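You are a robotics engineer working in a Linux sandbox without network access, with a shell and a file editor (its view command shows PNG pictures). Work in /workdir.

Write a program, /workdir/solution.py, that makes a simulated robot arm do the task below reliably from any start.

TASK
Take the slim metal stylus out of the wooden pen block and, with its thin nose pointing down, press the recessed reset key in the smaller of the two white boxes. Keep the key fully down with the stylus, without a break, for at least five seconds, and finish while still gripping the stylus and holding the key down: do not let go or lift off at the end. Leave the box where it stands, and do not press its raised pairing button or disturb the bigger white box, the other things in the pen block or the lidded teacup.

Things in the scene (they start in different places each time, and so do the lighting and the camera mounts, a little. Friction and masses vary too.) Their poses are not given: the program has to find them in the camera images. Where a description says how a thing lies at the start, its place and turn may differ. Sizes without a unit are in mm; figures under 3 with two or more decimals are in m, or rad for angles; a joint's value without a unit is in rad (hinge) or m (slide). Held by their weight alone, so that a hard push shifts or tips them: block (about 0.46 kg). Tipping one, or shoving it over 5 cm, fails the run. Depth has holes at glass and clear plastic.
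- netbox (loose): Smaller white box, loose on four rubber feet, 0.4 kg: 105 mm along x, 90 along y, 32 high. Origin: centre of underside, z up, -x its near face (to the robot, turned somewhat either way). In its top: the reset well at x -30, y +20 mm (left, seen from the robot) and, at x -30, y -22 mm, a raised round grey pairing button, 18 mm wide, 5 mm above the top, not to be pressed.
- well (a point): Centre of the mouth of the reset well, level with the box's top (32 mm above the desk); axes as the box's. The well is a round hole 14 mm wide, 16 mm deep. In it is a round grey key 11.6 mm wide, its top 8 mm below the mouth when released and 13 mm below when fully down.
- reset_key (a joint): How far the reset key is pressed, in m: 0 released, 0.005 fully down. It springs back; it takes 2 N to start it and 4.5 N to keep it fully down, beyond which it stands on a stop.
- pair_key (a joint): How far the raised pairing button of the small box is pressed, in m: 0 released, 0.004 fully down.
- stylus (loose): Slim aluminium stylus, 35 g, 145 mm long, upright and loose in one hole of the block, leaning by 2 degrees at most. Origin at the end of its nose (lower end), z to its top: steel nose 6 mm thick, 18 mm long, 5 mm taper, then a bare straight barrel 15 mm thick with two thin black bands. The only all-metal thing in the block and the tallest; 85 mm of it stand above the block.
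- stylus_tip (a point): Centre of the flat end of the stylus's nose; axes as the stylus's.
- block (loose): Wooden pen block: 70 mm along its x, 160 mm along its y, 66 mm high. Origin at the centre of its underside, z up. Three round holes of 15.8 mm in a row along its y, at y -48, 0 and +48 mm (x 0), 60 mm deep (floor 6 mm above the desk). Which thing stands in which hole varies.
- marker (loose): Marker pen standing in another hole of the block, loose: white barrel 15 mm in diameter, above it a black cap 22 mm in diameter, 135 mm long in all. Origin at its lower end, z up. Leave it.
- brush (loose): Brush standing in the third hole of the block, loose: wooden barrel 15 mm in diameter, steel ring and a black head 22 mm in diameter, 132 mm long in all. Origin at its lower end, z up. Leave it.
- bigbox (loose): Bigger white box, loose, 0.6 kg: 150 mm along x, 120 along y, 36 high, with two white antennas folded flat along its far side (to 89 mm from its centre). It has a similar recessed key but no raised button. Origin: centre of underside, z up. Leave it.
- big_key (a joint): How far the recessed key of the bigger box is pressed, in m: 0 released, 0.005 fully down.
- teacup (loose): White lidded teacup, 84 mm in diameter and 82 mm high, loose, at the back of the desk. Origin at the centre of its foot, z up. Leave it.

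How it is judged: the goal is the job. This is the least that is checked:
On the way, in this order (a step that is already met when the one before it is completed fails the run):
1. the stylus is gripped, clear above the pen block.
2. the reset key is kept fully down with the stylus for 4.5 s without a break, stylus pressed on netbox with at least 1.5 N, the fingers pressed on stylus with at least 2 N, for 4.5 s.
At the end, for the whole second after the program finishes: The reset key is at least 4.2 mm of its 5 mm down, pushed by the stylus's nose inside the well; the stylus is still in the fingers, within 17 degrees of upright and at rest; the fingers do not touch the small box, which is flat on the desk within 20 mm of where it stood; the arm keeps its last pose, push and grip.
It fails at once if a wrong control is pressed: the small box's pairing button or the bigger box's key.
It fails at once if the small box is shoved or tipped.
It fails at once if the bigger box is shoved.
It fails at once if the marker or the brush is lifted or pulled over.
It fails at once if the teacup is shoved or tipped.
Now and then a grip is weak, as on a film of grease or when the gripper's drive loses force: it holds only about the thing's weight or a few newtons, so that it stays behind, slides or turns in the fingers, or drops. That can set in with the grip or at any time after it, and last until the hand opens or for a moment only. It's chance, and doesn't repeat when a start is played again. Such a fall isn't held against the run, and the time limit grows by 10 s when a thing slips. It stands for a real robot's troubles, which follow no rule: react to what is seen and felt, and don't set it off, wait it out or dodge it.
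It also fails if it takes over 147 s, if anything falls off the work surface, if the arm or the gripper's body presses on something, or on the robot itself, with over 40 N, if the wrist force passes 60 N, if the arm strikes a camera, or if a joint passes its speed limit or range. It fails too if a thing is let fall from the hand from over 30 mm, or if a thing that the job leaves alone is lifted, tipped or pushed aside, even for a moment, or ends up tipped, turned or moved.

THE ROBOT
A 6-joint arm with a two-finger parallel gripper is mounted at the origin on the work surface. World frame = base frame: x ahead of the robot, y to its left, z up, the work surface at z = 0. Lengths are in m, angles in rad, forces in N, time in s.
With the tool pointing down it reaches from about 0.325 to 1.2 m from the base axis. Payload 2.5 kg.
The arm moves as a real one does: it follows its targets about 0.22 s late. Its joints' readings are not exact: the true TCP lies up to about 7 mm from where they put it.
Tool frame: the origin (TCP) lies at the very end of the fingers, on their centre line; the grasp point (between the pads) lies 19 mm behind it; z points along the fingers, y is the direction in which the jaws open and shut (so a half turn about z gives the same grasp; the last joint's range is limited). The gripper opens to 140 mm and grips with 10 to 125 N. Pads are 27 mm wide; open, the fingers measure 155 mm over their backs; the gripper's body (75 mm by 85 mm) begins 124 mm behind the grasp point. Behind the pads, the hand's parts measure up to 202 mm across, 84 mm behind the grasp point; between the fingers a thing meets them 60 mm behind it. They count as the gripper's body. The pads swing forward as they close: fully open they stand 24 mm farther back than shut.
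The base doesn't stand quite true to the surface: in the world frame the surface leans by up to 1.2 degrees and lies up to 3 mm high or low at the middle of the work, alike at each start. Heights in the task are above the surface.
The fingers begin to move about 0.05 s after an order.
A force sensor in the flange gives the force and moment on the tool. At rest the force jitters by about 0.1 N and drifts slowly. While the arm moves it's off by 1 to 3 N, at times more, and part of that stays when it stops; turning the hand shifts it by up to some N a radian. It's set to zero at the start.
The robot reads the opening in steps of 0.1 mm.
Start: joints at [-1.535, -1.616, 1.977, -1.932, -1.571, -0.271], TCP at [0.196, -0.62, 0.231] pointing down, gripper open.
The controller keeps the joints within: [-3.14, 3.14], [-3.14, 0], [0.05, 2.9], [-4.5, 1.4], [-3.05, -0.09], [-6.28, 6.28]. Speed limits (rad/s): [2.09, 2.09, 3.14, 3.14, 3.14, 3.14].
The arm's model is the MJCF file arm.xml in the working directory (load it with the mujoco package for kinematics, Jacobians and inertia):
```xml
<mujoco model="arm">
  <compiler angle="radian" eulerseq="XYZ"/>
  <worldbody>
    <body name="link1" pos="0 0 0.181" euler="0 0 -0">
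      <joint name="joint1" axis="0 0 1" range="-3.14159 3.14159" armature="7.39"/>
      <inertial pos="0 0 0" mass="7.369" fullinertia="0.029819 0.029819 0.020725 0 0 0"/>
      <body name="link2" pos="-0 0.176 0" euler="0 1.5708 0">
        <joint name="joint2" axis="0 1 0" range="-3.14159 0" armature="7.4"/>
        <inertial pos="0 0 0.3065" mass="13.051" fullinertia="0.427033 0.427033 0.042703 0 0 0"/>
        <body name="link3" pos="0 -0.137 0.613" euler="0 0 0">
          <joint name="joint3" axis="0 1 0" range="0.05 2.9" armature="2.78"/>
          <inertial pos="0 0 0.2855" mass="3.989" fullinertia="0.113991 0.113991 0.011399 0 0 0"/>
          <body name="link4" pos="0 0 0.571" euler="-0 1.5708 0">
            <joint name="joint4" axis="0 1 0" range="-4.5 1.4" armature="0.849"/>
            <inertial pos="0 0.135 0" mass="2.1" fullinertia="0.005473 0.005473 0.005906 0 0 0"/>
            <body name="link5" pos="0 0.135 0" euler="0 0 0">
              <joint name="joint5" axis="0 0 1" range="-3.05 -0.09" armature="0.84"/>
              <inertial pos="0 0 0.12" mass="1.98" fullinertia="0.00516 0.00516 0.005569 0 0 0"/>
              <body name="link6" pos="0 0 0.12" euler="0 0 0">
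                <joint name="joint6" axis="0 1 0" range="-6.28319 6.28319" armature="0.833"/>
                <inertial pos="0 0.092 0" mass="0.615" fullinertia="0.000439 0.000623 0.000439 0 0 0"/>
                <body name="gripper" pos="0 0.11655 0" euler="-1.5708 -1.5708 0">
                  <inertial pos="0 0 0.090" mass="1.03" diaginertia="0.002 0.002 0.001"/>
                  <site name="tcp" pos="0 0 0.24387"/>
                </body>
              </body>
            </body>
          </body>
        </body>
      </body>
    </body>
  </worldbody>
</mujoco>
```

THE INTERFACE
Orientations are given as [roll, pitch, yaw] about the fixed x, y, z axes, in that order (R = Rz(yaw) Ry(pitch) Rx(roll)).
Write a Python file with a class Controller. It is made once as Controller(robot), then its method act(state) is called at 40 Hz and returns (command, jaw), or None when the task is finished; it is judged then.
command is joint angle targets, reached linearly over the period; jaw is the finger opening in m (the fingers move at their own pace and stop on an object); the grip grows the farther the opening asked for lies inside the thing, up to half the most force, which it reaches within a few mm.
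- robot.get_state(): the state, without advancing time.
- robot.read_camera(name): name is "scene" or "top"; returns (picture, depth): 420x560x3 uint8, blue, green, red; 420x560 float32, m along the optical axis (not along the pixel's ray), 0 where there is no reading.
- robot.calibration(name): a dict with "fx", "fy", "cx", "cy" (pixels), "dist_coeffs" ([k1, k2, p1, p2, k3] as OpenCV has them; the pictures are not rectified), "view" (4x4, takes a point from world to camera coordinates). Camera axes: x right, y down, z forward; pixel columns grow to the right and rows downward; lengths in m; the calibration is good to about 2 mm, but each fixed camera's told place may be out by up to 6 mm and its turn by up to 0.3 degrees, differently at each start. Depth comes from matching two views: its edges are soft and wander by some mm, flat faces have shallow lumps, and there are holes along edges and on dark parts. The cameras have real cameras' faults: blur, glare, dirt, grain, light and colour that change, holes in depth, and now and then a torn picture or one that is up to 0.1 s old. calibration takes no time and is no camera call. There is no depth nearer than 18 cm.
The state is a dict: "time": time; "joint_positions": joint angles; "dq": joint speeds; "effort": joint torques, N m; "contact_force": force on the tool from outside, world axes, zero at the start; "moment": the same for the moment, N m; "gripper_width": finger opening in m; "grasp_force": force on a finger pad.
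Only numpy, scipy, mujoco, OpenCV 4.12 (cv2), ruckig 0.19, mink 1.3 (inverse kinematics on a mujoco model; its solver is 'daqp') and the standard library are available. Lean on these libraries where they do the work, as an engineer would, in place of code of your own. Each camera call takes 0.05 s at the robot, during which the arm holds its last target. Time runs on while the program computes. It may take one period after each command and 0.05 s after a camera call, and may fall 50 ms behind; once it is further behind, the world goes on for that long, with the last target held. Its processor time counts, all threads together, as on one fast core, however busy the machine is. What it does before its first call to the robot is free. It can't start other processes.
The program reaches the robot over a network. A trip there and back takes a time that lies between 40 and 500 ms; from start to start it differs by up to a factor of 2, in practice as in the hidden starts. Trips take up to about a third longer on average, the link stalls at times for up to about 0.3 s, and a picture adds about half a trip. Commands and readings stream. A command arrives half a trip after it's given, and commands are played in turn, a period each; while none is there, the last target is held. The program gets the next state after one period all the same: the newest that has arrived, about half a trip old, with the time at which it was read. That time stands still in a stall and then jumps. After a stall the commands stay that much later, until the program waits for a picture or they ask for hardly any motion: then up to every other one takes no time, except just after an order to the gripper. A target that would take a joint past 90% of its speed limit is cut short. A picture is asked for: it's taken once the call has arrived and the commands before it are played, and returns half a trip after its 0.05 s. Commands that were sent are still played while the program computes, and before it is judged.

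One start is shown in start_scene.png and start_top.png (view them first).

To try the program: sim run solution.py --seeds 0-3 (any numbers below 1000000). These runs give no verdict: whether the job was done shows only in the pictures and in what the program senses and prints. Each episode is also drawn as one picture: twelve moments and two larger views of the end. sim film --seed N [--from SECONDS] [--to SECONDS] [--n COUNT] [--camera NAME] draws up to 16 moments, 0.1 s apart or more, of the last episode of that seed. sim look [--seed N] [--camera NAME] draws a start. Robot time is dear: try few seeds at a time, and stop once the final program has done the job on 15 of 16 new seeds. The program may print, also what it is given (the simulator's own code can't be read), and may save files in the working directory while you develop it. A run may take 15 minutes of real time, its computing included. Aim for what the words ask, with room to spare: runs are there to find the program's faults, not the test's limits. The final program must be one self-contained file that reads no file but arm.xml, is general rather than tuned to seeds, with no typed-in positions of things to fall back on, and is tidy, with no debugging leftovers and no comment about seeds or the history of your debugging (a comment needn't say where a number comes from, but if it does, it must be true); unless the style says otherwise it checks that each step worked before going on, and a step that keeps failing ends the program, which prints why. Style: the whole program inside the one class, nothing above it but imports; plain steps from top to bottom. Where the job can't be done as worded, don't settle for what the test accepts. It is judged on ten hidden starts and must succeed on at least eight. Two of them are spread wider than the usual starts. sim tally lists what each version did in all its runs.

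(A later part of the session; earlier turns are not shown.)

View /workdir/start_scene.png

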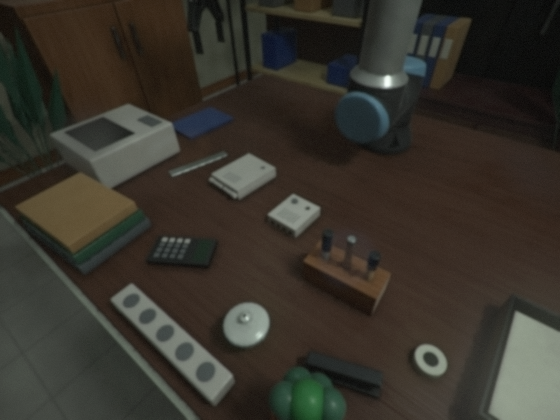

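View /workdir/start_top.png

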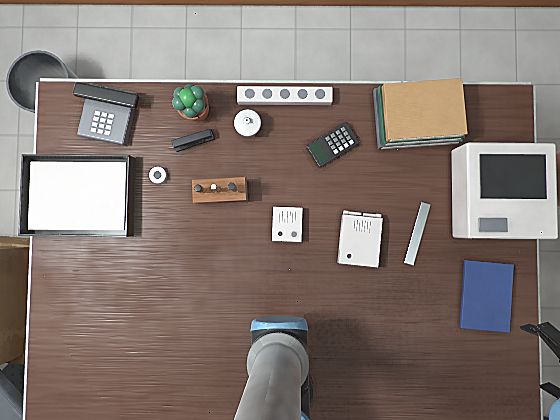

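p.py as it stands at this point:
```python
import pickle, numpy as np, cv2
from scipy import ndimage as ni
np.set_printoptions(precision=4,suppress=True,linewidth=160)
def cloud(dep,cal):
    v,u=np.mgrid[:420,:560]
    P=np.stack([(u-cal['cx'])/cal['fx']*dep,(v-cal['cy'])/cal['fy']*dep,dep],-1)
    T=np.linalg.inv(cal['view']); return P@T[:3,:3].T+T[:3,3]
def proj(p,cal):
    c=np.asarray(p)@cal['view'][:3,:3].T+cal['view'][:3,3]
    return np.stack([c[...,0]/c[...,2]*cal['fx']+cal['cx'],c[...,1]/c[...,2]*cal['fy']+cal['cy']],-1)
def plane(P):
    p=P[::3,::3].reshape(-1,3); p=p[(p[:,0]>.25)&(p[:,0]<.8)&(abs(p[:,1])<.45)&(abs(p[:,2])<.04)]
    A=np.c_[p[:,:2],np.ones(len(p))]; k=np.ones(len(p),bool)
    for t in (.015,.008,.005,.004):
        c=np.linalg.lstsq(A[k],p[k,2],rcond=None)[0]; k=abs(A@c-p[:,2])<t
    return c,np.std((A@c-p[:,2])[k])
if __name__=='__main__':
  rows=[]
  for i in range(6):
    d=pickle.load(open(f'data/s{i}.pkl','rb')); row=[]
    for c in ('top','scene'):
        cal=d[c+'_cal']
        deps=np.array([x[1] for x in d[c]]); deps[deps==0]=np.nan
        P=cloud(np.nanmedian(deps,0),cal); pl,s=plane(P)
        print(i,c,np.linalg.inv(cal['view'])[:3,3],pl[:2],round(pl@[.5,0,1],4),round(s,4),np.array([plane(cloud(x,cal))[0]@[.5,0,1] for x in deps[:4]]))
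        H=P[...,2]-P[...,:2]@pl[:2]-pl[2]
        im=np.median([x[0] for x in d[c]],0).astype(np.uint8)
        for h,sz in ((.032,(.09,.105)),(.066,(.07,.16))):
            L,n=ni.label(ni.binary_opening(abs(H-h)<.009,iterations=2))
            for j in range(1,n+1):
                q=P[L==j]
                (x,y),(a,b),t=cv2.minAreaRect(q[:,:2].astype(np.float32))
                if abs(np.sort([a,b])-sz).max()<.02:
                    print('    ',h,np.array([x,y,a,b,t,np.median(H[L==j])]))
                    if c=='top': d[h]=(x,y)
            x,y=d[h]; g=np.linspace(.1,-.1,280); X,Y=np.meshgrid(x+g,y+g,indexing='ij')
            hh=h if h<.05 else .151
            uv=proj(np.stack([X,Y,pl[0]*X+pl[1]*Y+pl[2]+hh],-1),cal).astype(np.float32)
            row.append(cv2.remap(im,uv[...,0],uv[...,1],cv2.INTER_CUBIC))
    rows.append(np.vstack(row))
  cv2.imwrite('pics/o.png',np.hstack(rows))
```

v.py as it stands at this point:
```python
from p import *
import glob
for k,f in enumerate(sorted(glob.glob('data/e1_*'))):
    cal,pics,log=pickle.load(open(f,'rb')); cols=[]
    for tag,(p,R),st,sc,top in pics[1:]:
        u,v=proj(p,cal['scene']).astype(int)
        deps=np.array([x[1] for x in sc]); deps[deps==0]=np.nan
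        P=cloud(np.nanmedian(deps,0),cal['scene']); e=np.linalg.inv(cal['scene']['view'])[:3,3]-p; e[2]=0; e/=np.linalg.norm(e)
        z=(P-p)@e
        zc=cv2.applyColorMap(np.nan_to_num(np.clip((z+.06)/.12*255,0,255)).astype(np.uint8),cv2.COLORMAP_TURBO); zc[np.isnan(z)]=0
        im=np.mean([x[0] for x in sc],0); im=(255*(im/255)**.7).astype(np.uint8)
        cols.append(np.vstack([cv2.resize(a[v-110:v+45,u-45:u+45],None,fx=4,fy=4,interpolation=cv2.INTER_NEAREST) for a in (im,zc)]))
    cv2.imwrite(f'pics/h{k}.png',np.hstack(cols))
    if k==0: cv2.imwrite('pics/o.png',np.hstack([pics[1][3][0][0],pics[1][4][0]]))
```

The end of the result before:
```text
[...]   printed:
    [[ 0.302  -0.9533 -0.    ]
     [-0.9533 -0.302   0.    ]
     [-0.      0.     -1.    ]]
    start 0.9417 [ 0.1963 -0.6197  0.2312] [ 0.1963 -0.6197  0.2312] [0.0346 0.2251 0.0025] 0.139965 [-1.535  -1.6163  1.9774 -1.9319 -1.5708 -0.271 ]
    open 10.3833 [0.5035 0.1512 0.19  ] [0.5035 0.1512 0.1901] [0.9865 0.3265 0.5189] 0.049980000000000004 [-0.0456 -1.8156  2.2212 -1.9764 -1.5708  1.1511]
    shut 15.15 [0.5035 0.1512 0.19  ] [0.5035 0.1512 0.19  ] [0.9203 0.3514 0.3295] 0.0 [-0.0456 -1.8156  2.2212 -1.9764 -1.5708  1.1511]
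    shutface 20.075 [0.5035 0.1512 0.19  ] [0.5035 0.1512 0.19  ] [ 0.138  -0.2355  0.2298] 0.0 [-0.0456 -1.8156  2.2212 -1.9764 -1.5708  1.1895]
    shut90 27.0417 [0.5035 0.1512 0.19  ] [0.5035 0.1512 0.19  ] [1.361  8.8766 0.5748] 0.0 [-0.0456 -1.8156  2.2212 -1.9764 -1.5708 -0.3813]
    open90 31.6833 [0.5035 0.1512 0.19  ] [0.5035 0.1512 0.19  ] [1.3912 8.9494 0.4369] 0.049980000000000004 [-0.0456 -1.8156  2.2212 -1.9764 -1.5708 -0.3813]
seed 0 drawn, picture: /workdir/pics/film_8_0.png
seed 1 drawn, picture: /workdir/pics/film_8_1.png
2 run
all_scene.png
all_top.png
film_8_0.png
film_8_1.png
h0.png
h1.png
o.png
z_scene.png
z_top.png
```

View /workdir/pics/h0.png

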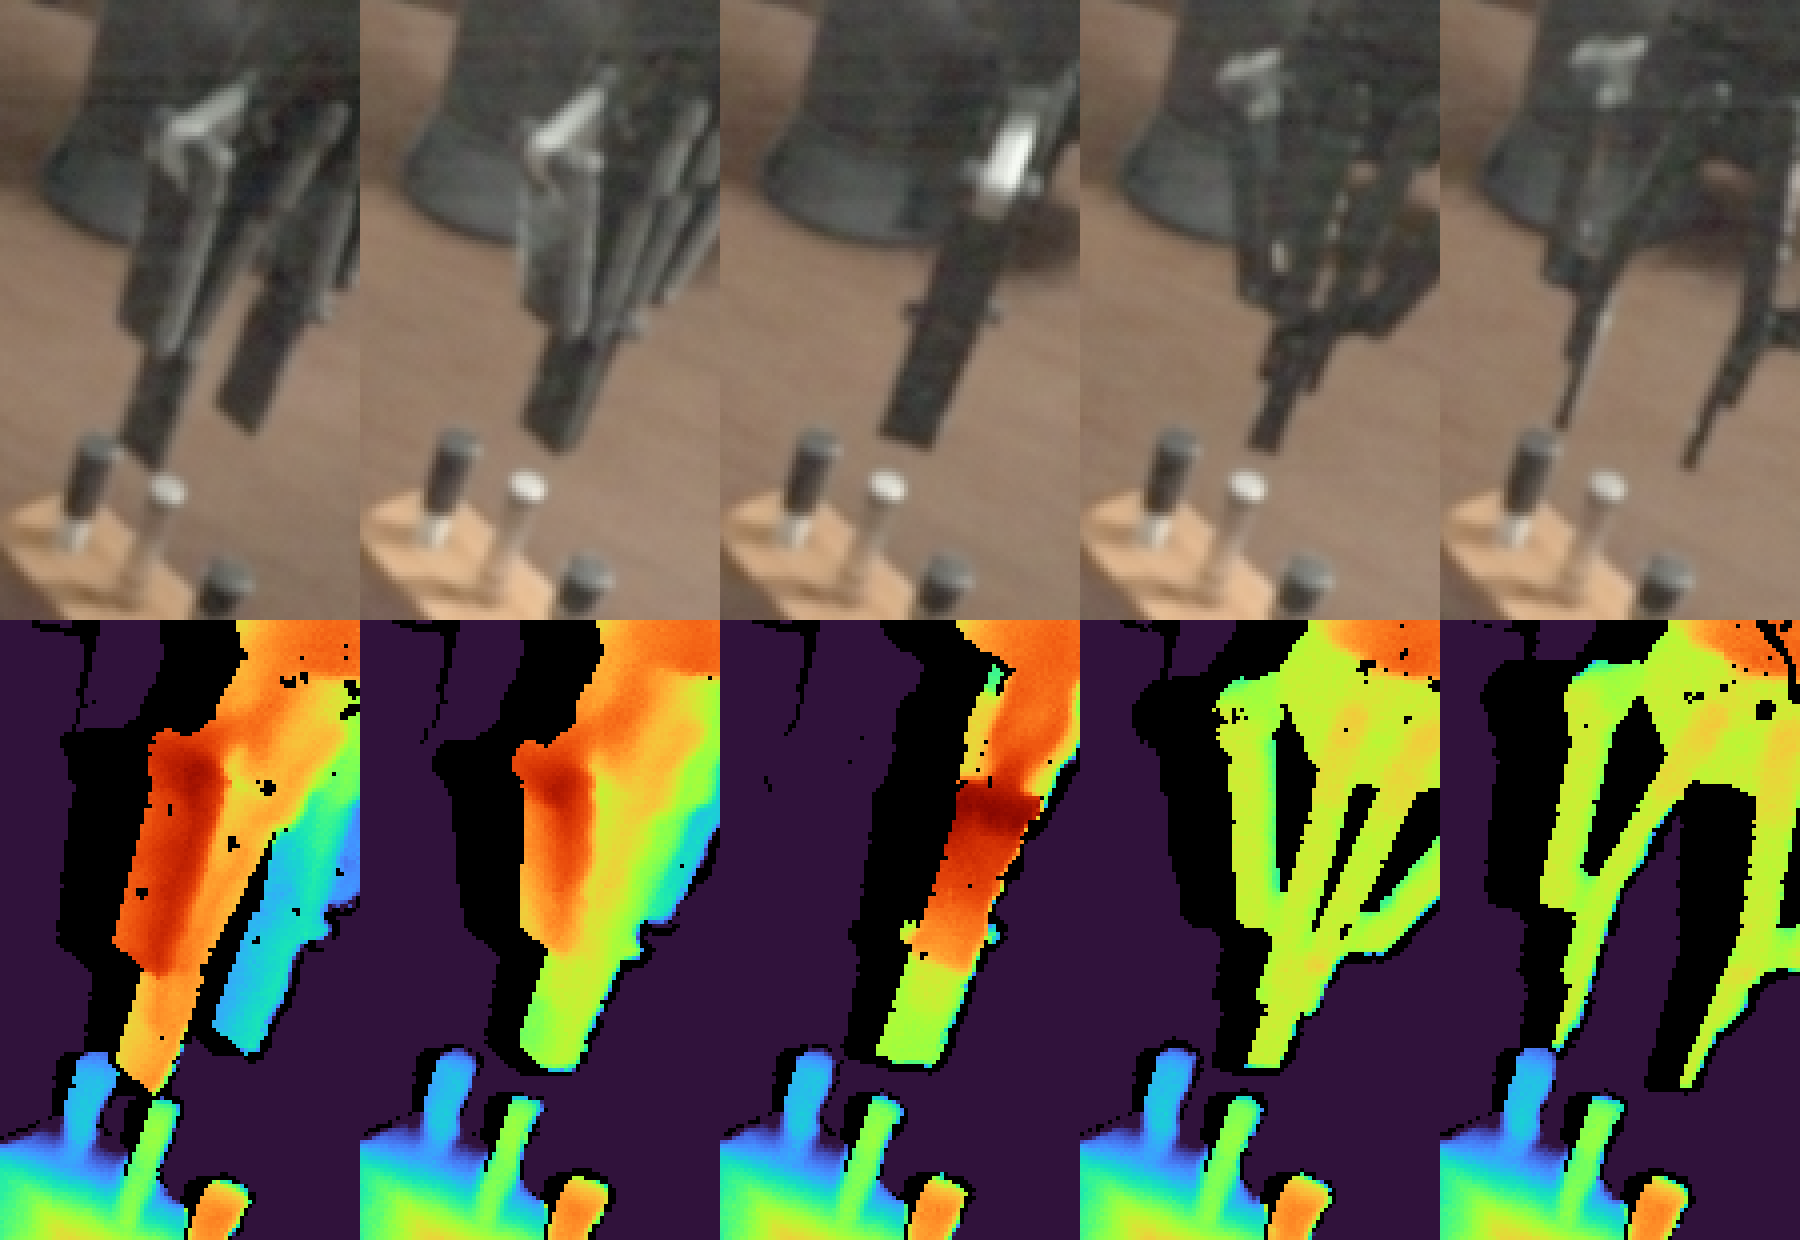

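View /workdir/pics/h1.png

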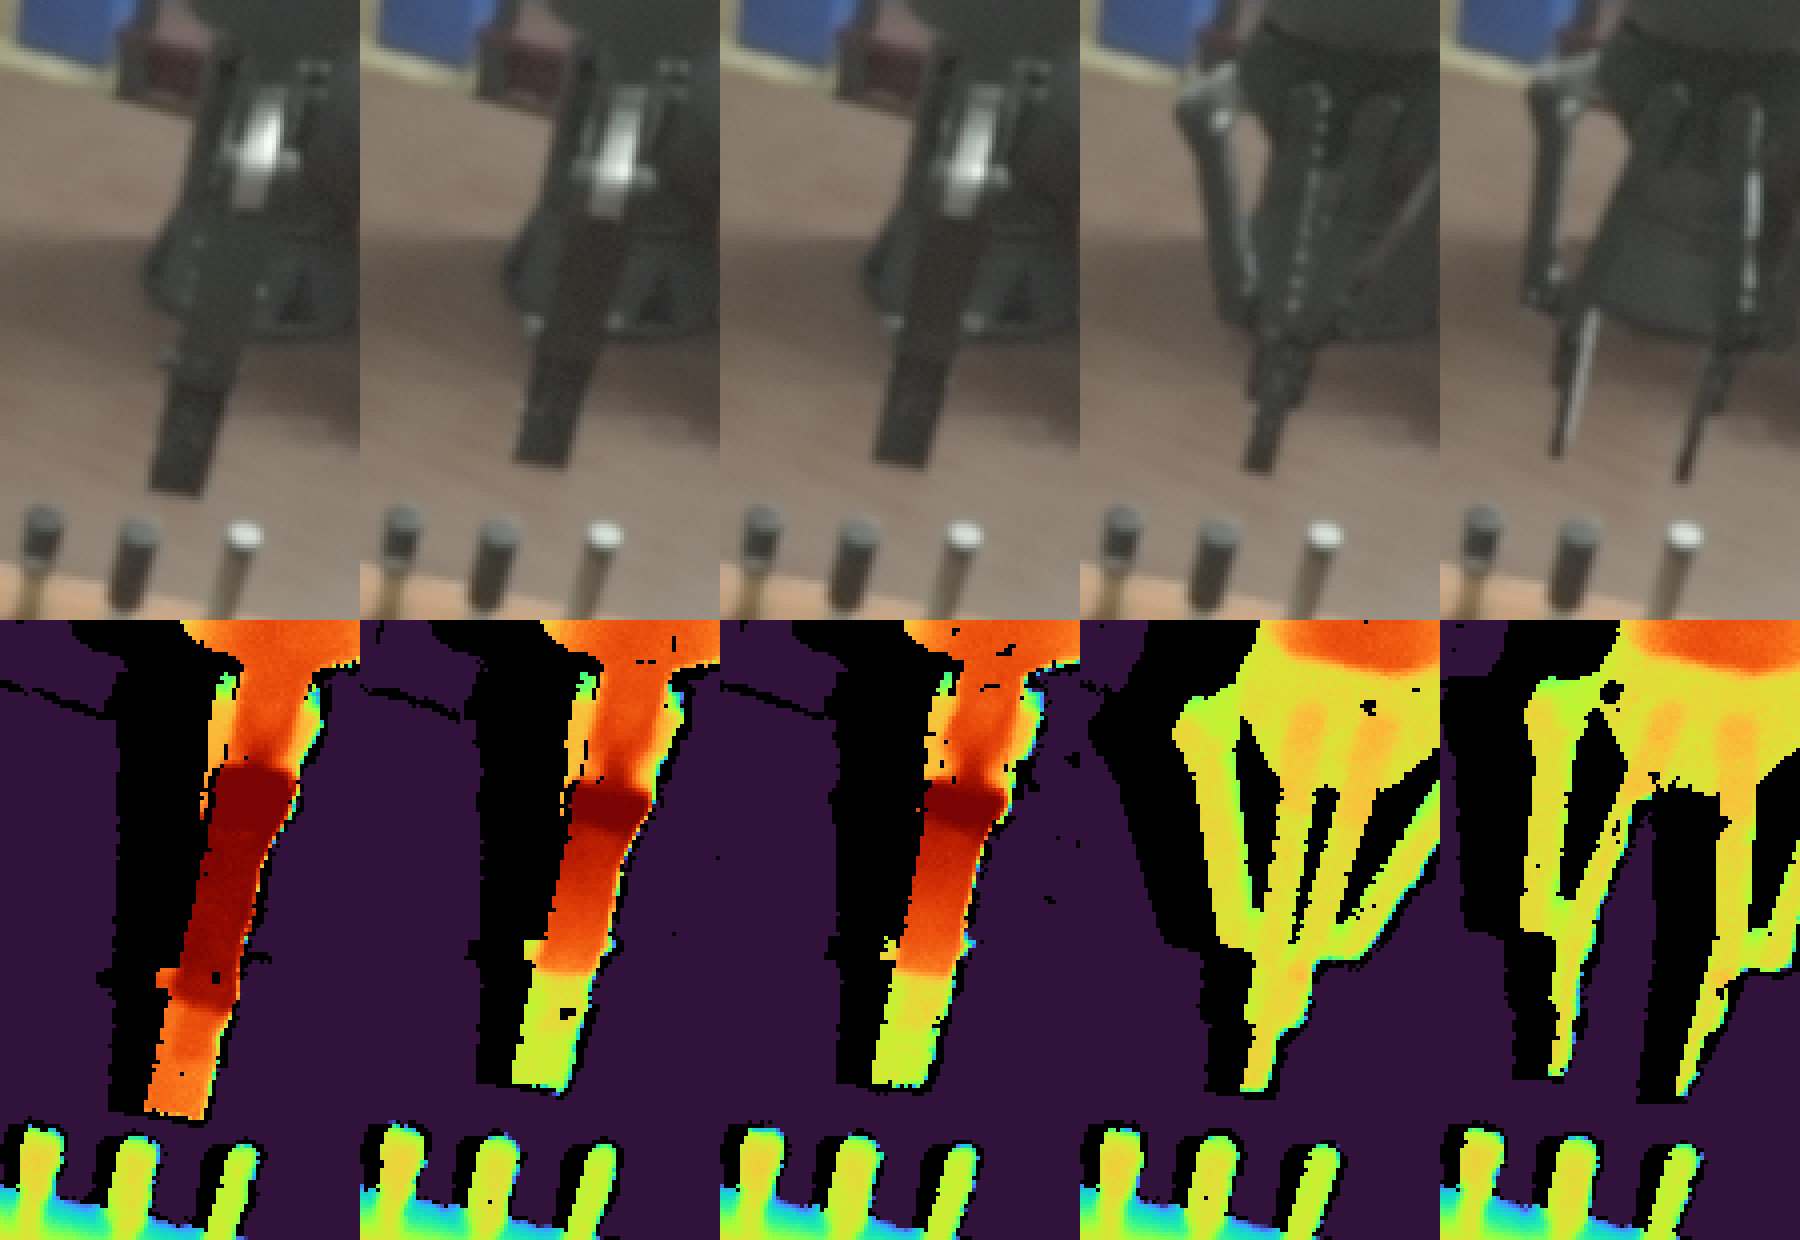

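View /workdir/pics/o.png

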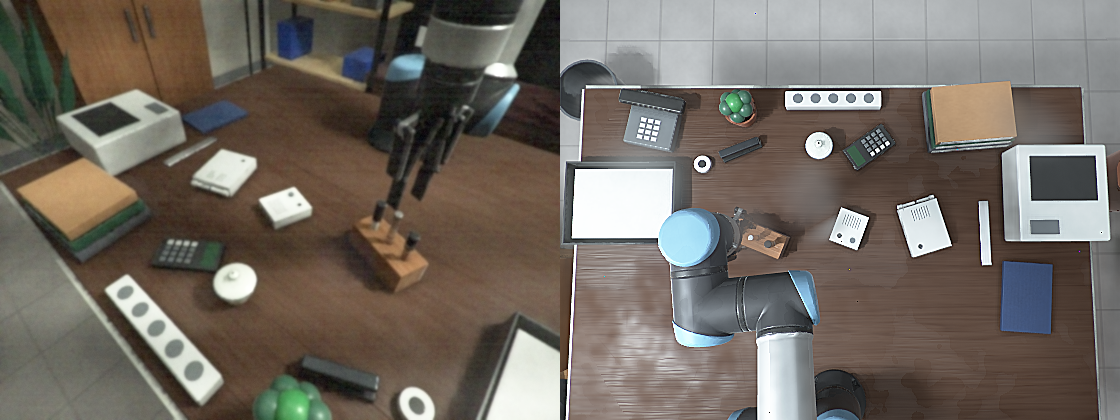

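```bash
cd /workdir; cat > v2.py <<'E'
from p import *
import glob
for k,f in enumerate(sorted(glob.glob('data/e1_*'))):
    cal,pics,log=pickle.load(open(f,'rb')); C=cal['scene']; eye=np.linalg.inv(C['view'])[:3,3]
    for tag,(p,R),st,sc,top in pics[2:5]:
        e=eye-p; e[2]=0; e/=np.linalg.norm(e); B=np.c_[e,np.cross([0,0,1],e),[0,0,1]]
        for im,dep in sc:
            Q=(cloud(np.where(dep>0,dep,np.nan),C)-p)@B
            m=(abs(Q[...,0])<.03)&(abs(Q[...,1])<.035)&(Q[...,2]>-.02)&(Q[...,2]<.03)
            q=Q[m]; core=Q[ni.binary_erosion(m,iterations=2)]
            s0=np.array([0,0 if k==0 else .055])
            ms=(np.linalg.norm(Q[...,:2]-s0,axis=-1)<.025)&(Q[...,2]<-.025)&(Q[...,2]>-.105)
            s=Q[ms]; sc_=Q[ni.binary_erosion(ms,iterations=1)]
            print(k,tag,'pad',1e3*np.array([np.median(core[:,0]),np.mean(q[:,1]),*np.percentile(q[:,1],[3,97]),np.percentile(q[:,2],3)]).round(4),'sty',1e3*np.array([np.median(sc_[:,0]),s[:,1].mean(),np.ptp(np.percentile(s[:,1],[3,97])),np.percentile(s[:,2],95)]).round(4))
    F=np.array([l[0]['contact_force'] for l in log]); print(F[:40].std(0))
E
python v2.py
```

View /workdir/pics/film_8_0.png

```text
0 shut pad [  0.2  -0.5 -13.7  12.8  -4.4] sty [ -4.2  -1.8  11.9 -36.4]
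0 shut pad [  2.5  -0.5 -14.3  12.5  -3. ] sty [ -5.   -1.4  14.3 -36. ]
0 shut pad [  0.4  -0.9 -13.2  12.2  -2.7] sty [ -5.1  -1.3  12.7 -37. ]
0 shutface pad [ -0.4   0.5 -12.9  12.6  -6. ] sty [ -4.5  -1.6  13.3 -37.3]
0 shutface pad [  1.   -2.  -13.   10.4   8.1] sty [ -4.6  -1.1  13.3 -37.6]
0 shutface pad [  0.8  -1.1 -12.4  10.5  -2.3] sty [ -4.8  -1.7  13.  -37.5]
0 shut90 pad [ 6.5 -0.6 -7.4  6.7 -1.4] sty [ -4.1  -1.3  13.5 -35.9]
0 shut90 pad [ 6.1 -0.3 -6.9  7.2 -8. ] sty [ -5.   -1.4  13.1 -36.3]
0 shut90 pad [  6.2  -0.9  -7.6   6.2 -10.8] sty [ -5.1  -1.6  13.3 -36.9]
[0.0505 0.1267 0.1004]
1 shut pad [  8.   -1.6 -12.4  10.9  -9.1] sty [  6.7  37.3  12.6 -42.8]
1 shut pad [  8.1  -0.9 -12.7  12.1 -14.6] sty [  6.7  37.3  13.9 -43.7]
1 shut pad [  8.5  -0.8 -12.4  11.5 -10. ] sty [  6.5  37.4  13.9 -43.2]
1 shutface pad [  8.1  -2.  -12.7  10.   -9.7] sty [  7.2  37.3  13.  -43.8]
1 shutface pad [  8.   -2.2 -12.6  11.3  -6.4] sty [  6.5  37.6  13.6 -44.2]
1 shutface pad [  8.   -0.6 -12.7  10.2  -8.3] sty [  7.3  37.2  13.2 -44.4]
1 shut90 pad [ 13.7  -1.7  -9.3  10.3 -12.5] sty [  6.5  37.7  13.7 -43.3]
1 shut90 pad [ 14.4  -1.6 -10.5  10.1  -8.4] sty [  6.7  37.4  13.5 -43. ]
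1 shut90 pad [ 14.   -1.2 -10.9   9.7  -7.9] sty [  7.5  37.7  13.2 -44.1]
[0.1085 0.1021 0.1542]
```

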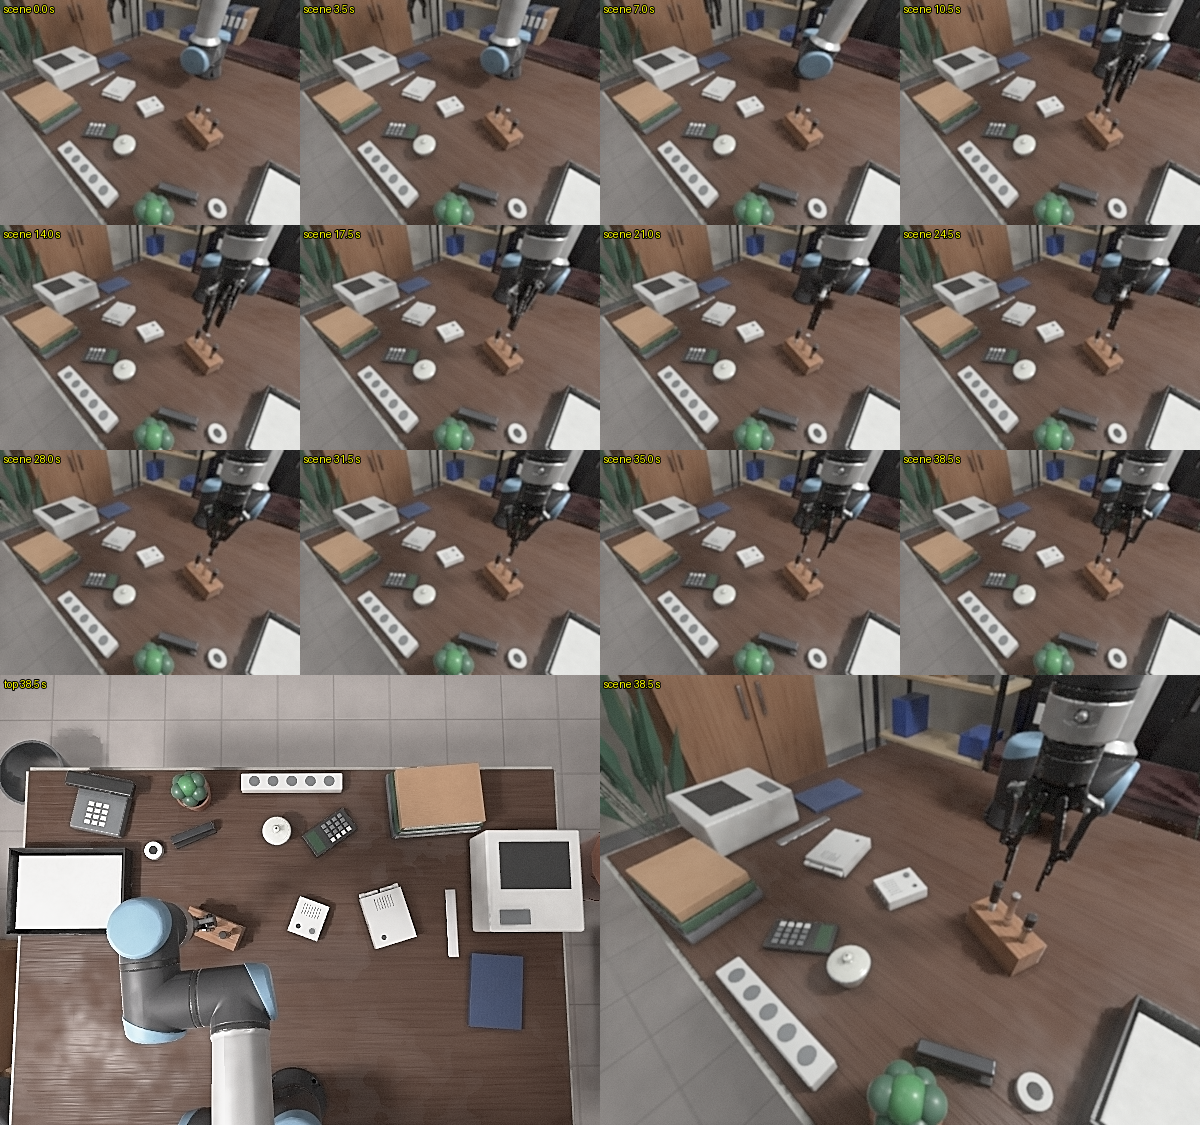

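```bash
cd /workdir; cat > part_see.py <<'E'
    # ------------------------------------------------------------------ seeing

    def look(self, name, count=3):
        """Median of a few frames: a grey picture and its points in desk coordinates."""
        frames = [self.robot.read_camera(name) for _ in range(count)]
        greys = np.sort([cv2.cvtColor(picture, cv2.COLOR_BGR2GRAY) for picture, _ in frames], axis=0)
        depths = np.sort([np.where(depth > 0, depth, np.nan) for _, depth in frames], axis=0)
        valid = np.isfinite(depths).sum(axis=0)
        middle = np.stack([np.maximum(valid - 1, 0) // 2, valid // 2])
        depth = np.take_along_axis(depths, middle, axis=0).mean(axis=0)
        camera = self.cameras[name]
        v, u = np.indices(depth.shape)
        rays = np.dstack([(u - camera["cx"]) / camera["fx"], (v - camera["cy"]) / camera["fy"], np.ones(u.shape)])
        pose = camera["pose"]
        return greys[count // 2].astype(float), (rays * depth[..., None]) @ pose[:3, :3].T + pose[:3, 3]

    def project(self, name, points):
        camera = self.cameras[name]
        local = (points - camera["pose"][:3, 3]) @ camera["pose"][:3, :3]
        return local[..., :2] / local[..., 2:] * [camera["fx"], camera["fy"]] + [camera["cx"], camera["cy"]]

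    def bearing(self, place):
        """Direction from a place to the scene camera, as a yaw."""
        towards = self.cameras["scene"]["pose"][:3, 3] - place
        return np.arctan2(towards[1], towards[0])

    def level(self, name):
        """Fit the desk's plane, refer the camera to it, and return the desk's pose in the world."""
        self.cameras[name]["pose"] = np.linalg.inv(self.cameras[name]["view"])
        points = self.look(name, 1)[1][::3, ::3].reshape(-1, 3)
        reach = np.hypot(points[:, 0], points[:, 1])
        points = points[(reach > 0.3) & (reach < 0.8) & (np.abs(points[:, 2]) < 0.04)]
        terms = np.c_[points[:, :2], np.ones(len(points))]
        flat = np.ones(len(points), bool)
        for band in (0.015, 0.008, 0.005, 0.004, 0.004):
            plane = np.linalg.lstsq(terms[flat], points[flat, 2], rcond=None)[0]
            flat = np.abs(terms @ plane - points[:, 2]) < band
        self.cameras[name]["pose"] = np.linalg.inv(self.plane_pose(plane)) @ self.cameras[name]["pose"]
        return plane

    @staticmethod
    def plane_pose(plane):
        pose = np.eye(4)
        pose[:3, :3] = Rotation.from_rotvec([plane[1], -plane[0], 0]).as_matrix()
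        pose[2, 3] = plane[2]
        return pose

    @staticmethod
    def turn(yaw):
        return Rotation.from_euler("z", yaw).as_matrix()

    def find_slab(self, points, size):
        """Centre and yaw of the free-standing flat top of this size and height, or None."""
        cell, corner, shape, half = 0.004, np.array([0.1, -0.8]), (250, 400), 28
        top = points[np.abs(points[..., 2] - size[2]) < 0.011]
        cells = np.round((top[:, :2] - corner) / cell).astype(int)
        cells = cells[((cells >= 0) & (cells < shape)).all(axis=1)]
        plan = np.zeros(shape, np.float32)
        plan[tuple(cells.T)] = 1
        grid = np.moveaxis(np.mgrid[-half:half + 1, -half:half + 1], 0, -1) * cell
        best, found = 0.55, None
        for yaw in np.radians(np.arange(-90, 90, 3)):
            outside = (np.abs(grid @ self.turn(yaw)[:2, :2]) - np.array(size[:2]) / 2).max(axis=-1)
            face = np.clip(0.5 - outside / cell, 0, 1)
            rim = np.clip(0.5 - (outside - 0.012) / cell, 0, 1) - face
            score = cv2.filter2D(plan, -1, face / face.sum() - rim / rim.sum())
            if score.max() > best:
                best = score.max()
                found = np.r_[corner + cell * np.array(np.unravel_index(score.argmax(), shape)), 0], yaw
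        return found

    def box_outlines(self, name, centre, yaw):
        """Picture outlines of the small box's visible sides, top, well and button, in painting order."""
        length, width, height = self.BOX
        axes = self.turn(yaw)
        top = np.array([[x * length / 2, y * width / 2, height] for x, y in ((1, 1), (-1, 1), (-1, -1), (1, -1))])
        eye = (self.cameras[name]["pose"][:3, 3] - centre) @ axes
        parts = []
        for a, b in zip(top, np.roll(top, -1, axis=0)):
            if (eye - a)[:2] @ (a + b)[:2] > 0.1 * np.linalg.norm((a + b)[:2]):
                parts.append(np.array([a, b, b * [1, 1, 0.1], a * [1, 1, 0.1]]))
        angles = np.linspace(0, 2 * np.pi, 12, endpoint=False)
        ring = np.c_[np.cos(angles), np.sin(angles), 0 * angles]
        button = 0.009 * ring + self.BUTTON
        parts += [top, 0.007 * ring + self.WELL, np.r_[button, button + [0, 0, 0.005]]]
        return [self.project(name, part @ axes.T + centre) for part in parts]

    def fit_box(self, name, grey, centre, yaw):
        """Slide a painted model of the small box over the picture: (centre, yaw, share left unexplained)."""
        outline = np.vstack(self.box_outlines(name, centre, yaw))
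        u0, v0 = np.maximum(outline.min(axis=0) - 6, 0).astype(int)
        u1, v1 = (outline.max(axis=0) + 7).astype(int)
        patch = grey[v0:v1, u0:u1]
        pixels = np.indices(patch.shape).reshape(2, -1)[::-1].T + [u0, v0]

        def outside(shape):
            edges = ConvexHull(shape).equations
            return (edges[:, :2] @ pixels.T + edges[:, 2:]).max(axis=0)

        near = outside(outline) < 5
        pixels, seen = pixels[near], patch.ravel()[near]

        def misfit(change):
            shapes = self.box_outlines(name, centre + [change[0], change[1], 0], yaw + change[2])
            layers = np.ones((1, len(seen)))
            for shape in shapes:
                cover = ndtr(-outside(shape) / self.BLUR[name])
                layers = np.vstack([layers * (1 - cover), cover])
            return np.linalg.lstsq(layers.T, seen, rcond=None)[0] @ layers - seen

        fit = least_squares(misfit, np.zeros(3), x_scale=[0.003, 0.003, 0.05], ftol=1e-4, max_nfev=15)
        return centre + [fit.x[0], fit.x[1], 0], yaw + fit.x[2], fit.fun.var() / seen.var()

    @staticmethod
    def solid(points):
        """Mask of the points that are not smeared between an edge and what lies behind it."""
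        steps = [np.linalg.norm(np.roll(points, way, axis) - points, axis=-1) < 0.009
                 for axis in (0, 1) for way in (1, -1)]
        return (steps[0] | steps[1]) & (steps[2] | steps[3])

    def column(self, points, foot, radius, low, high):
        """Scene points around an upright line, relative to its foot, x towards the camera."""
        ends = self.project("scene", foot + np.outer([low, high], [0, 0, 1]))
        u0, v0 = np.maximum(ends.min(axis=0) - 700 * radius, 0).astype(int)
        u1, v1 = np.maximum(ends.max(axis=0) + 700 * radius, 0).astype(int)
        patch = points[v0:v1, u0:u1]
        local = (patch[self.solid(patch)] - foot) @ self.turn(self.bearing(foot))
        return local[(np.hypot(local[:, 0], local[:, 1]) < radius) & (local[:, 2] > low) & (local[:, 2] < high)]

    def find_pen(self, points, hole):
        """Foot, height and width of the pen that stands near this place, or None."""
        for radius in (0.024, 0.018):
            pen = self.column(points, hole, radius, 0.105, 0.165)
            if len(pen) < 15:
                return None
            side = pen[pen[:, 2] < pen[:, 2].max() - 0.006]
            centre = [np.median(side[:, 0]) - self.BULGE, side[:, 1].mean(), 0]
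            hole = hole + self.turn(self.bearing(hole)) @ centre
        return hole, np.percentile(pen[:, 2], 93), side[:, 1].std() * np.sqrt(12)
E
cat > t1.py <<'E'
import pickle,time,cv2,numpy as np
from scipy.optimize import least_squares
from scipy.spatial import ConvexHull
from scipy.spatial.transform import Rotation
from scipy.special import ndtr
np.set_printoptions(precision=4,suppress=True,linewidth=160)
exec('''class C:
    BOX=(.105,.09,.032);BLOCK=(.07,.16,.066);WELL=(-.03,.02,.032);BUTTON=(-.03,-.022,.032);BLUR={'top':.6,'scene':1.};BULGE=.006
'''+open('part_see.py').read().replace("        return found","        print('score',best); return found"))
class R:
    def __init__(s,d): s.d=d; s.i=0
    def read_camera(s,n): s.i+=1; return s.d[n][s.i%8]
rows=[]
for i in range(6):
    d=pickle.load(open(f'data/s{i}.pkl','rb')); c=C(); c.robot=R(d); c.cameras={n:d[n+'_cal'] for n in('top','scene')}
    t=time.time()
    c.level('top');c.level('scene'); g,P=c.look('top'); gs,Ps=c.look('scene')
    b,by=c.find_slab(P,c.BOX); k,ky=c.find_slab(P,c.BLOCK)
    fits=[c.fit_box('top',g,b,by+q*np.pi/2) for q in(-1,0,1,2)]; print(i,np.array([f[2] for f in fits]))
    b2,y2,_=min(fits,key=lambda f:f[2]); print(' slab',b,by,'top',b2,y2)
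    b3,y3,e=c.fit_box('scene',gs,b2,y2); print(' scene',b3,y3,e,time.time()-t)
    for j in range(2):
        gs,Ps=c.look('scene'); b3,y3,e=c.fit_box('scene',gs,b3,y3); print(' scene',b3,y3,e)
    for y in(-.048,0,.048):
        h=k+c.turn(ky)@[0,y,0]; r=c.find_pen(Ps,h+b3-b2); print('  pen',r[0]-h,np.array(r[1:]), b3-b2)
    row=[]
    for n,im,bb,yy in(('top',g,b2,y2),('scene',gs,b3,y3)):
        u,v=c.project(n,bb+[0,0,.02]).astype(int)-30
        a=cv2.cvtColor(cv2.resize(im[v:v+60,u:u+60].astype(np.uint8),None,fx=8,fy=8,interpolation=cv2.INTER_CUBIC),8)
        for s in c.box_outlines(n,bb,yy): cv2.polylines(a,[cv2.convexHull(((s-[u,v]+.5)*8).astype(np.int32))],True,(0,0,255))
        row.append(a)
    rows.append(np.hstack(row))
cv2.imwrite('pics/o.png',np.hstack([np.vstack(rows[:3]),np.vstack(rows[3:])]))
E
OMP_NUM_THREADS=1 python t1.py
```

View /workdir/pics/o.png

```text
score 0.88674945
score 0.65650445
0 [0.6251 0.1715 0.6166 0.2238]
 slab [ 0.524 -0.048  0.   ] -0.4188790204786391 top [ 0.5246 -0.0452  0.    ] -0.36489401587148773
 scene [ 0.5128 -0.0514  0.    ] -0.3708027648451768 0.053967126124442155 0.6646661758422852
 scene [ 0.5116 -0.0517  0.    ] -0.3689042238621074 0.06277124038180609
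 scene [ 0.513  -0.0512  0.    ] -0.370831902833324 0.05461103236178249
  pen [-0.0125 -0.0018  0.    ] [0.1419 0.0178] [-0.0117 -0.0059  0.    ]
  pen [-0.0122 -0.003   0.    ] [0.1506 0.0123] [-0.0117 -0.0059  0.    ]
  pen [-0.0052 -0.0034  0.    ] [0.1373 0.0169] [-0.0117 -0.0059  0.    ]
score 0.8751592
score 0.65340275
1 [0.5905 0.1439 0.5897 0.2   ]
 slab [ 0.584 -0.236  0.   ] -0.15707963267948966 top [ 0.5808 -0.2345  0.    ] -0.19589809388135698
 scene [ 0.5867 -0.2416  0.    ] -0.19347008738601634 0.07771378905614552 0.6441826820373535
 scene [ 0.5863 -0.2418  0.    ] -0.19413030222130134 0.03976453457370926
 scene [ 0.5863 -0.2417  0.    ] -0.19406097272158665 0.03993909703525974
  pen [ 0.0094 -0.0095  0.    ] [0.1364 0.0188] [ 0.0055 -0.0073  0.    ]
  pen [ 0.0094 -0.0107  0.    ] [0.1418 0.0184] [ 0.0055 -0.0073  0.    ]
  pen [ 0.007 -0.011  0.   ] [0.1509 0.0132] [ 0.0055 -0.0073  0.    ]
score 0.89036185
score 0.66820115
2 [0.6333 0.1438 0.637  0.2094]
 slab [0.624 0.008 0.   ] 0.5235987755982988 top [0.6228 0.0066 0.    ] 0.4967503579219746
 scene [0.6123 0.0084 0.    ] 0.5046039544942302 0.09581627827050504 0.6404404640197754
 scene [0.6117 0.008  0.    ] 0.5037190128300879 0.10544378063359768
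 scene [0.6117 0.008  0.    ] 0.503838919968934 0.10672179959238118
  pen [-0.0089  0.0015  0.    ] [0.1398 0.0182] [-0.0111  0.0014  0.    ]
  pen [-0.0073  0.0019  0.    ] [0.1373 0.0195] [-0.0111  0.0014  0.    ]
  pen [-0.0103  0.0014  0.    ] [0.15   0.0121] [-0.0111  0.0014  0.    ]
score 0.8749479
score 0.6926952
3 [0.6151 0.1552 0.6183 0.2277]
 slab [ 0.548 -0.236  0.   ] 0.5759586531581288 top [ 0.5479 -0.2373  0.    ] 0.5452774594707782
 scene [ 0.5479 -0.2368  0.    ] 0.5454499998085961 0.06502106061457416 0.6308248043060303
 scene [ 0.5478 -0.2368  0.    ] 0.5453286139309046 0.06474527613723999
 scene [ 0.5477 -0.2368  0.    ] 0.545702795863928 0.06537380544929984
  pen [0.0007 0.0044 0.    ] [0.1489 0.0116] [-0.0002  0.0005  0.    ]
  pen [0.0032 0.007  0.    ] [0.1392 0.0193] [-0.0002  0.0005  0.    ]
  pen [0.0016 0.0057 0.    ] [0.1367 0.0179] [-0.0002  0.0005  0.    ]
score 0.84914035
score 0.66265327
4 [0.572  0.1517 0.5712 0.2078]
 slab [ 0.46  -0.248  0.   ] -0.5235987755982988 top [ 0.4614 -0.2464  0.    ] -0.5098672034496706
 scene [ 0.4643 -0.247   0.    ] -0.5032941293076515 0.07023064359146586 0.6092402935028076
 scene [ 0.4638 -0.2475  0.    ] -0.5056340474919732 0.071163349603153
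 scene [ 0.464  -0.2474  0.    ] -0.5047110275102447 0.06685183791673421
  pen [ 0.005  -0.0016  0.    ] [0.1364 0.0179] [ 0.0025 -0.001   0.    ]
  pen [ 0.    -0.001  0.   ] [0.1498 0.0138] [ 0.0025 -0.001   0.    ]
  pen [ 0.0021 -0.0016  0.    ] [0.1405 0.0182] [ 0.0025 -0.001   0.    ]
score 0.9110079
score 0.668533
5 [0.5588 0.1367 0.56   0.1851]
 slab [ 0.636 -0.1    0.   ] -0.10471975511965978 top [ 0.6355 -0.0989  0.    ] -0.06245507825039162
 scene [ 0.639  -0.1015  0.    ] -0.06289503417499577 0.054675335882633895 0.6104888916015625
 scene [ 0.6389 -0.1015  0.    ] -0.06241899701449238 0.05684988790109876
 scene [ 0.6389 -0.1016  0.    ] -0.06317448282017132 0.05886513776549457
  pen [ 0.0022 -0.0055  0.    ] [0.1495 0.0112] [ 0.0034 -0.0027  0.    ]
  pen [ 0.0019 -0.0041  0.    ] [0.1376 0.0173] [ 0.0034 -0.0027  0.    ]
  pen [ 0.0007 -0.0042  0.    ] [0.1413 0.0197] [ 0.0034 -0.0027  0.    ]
```

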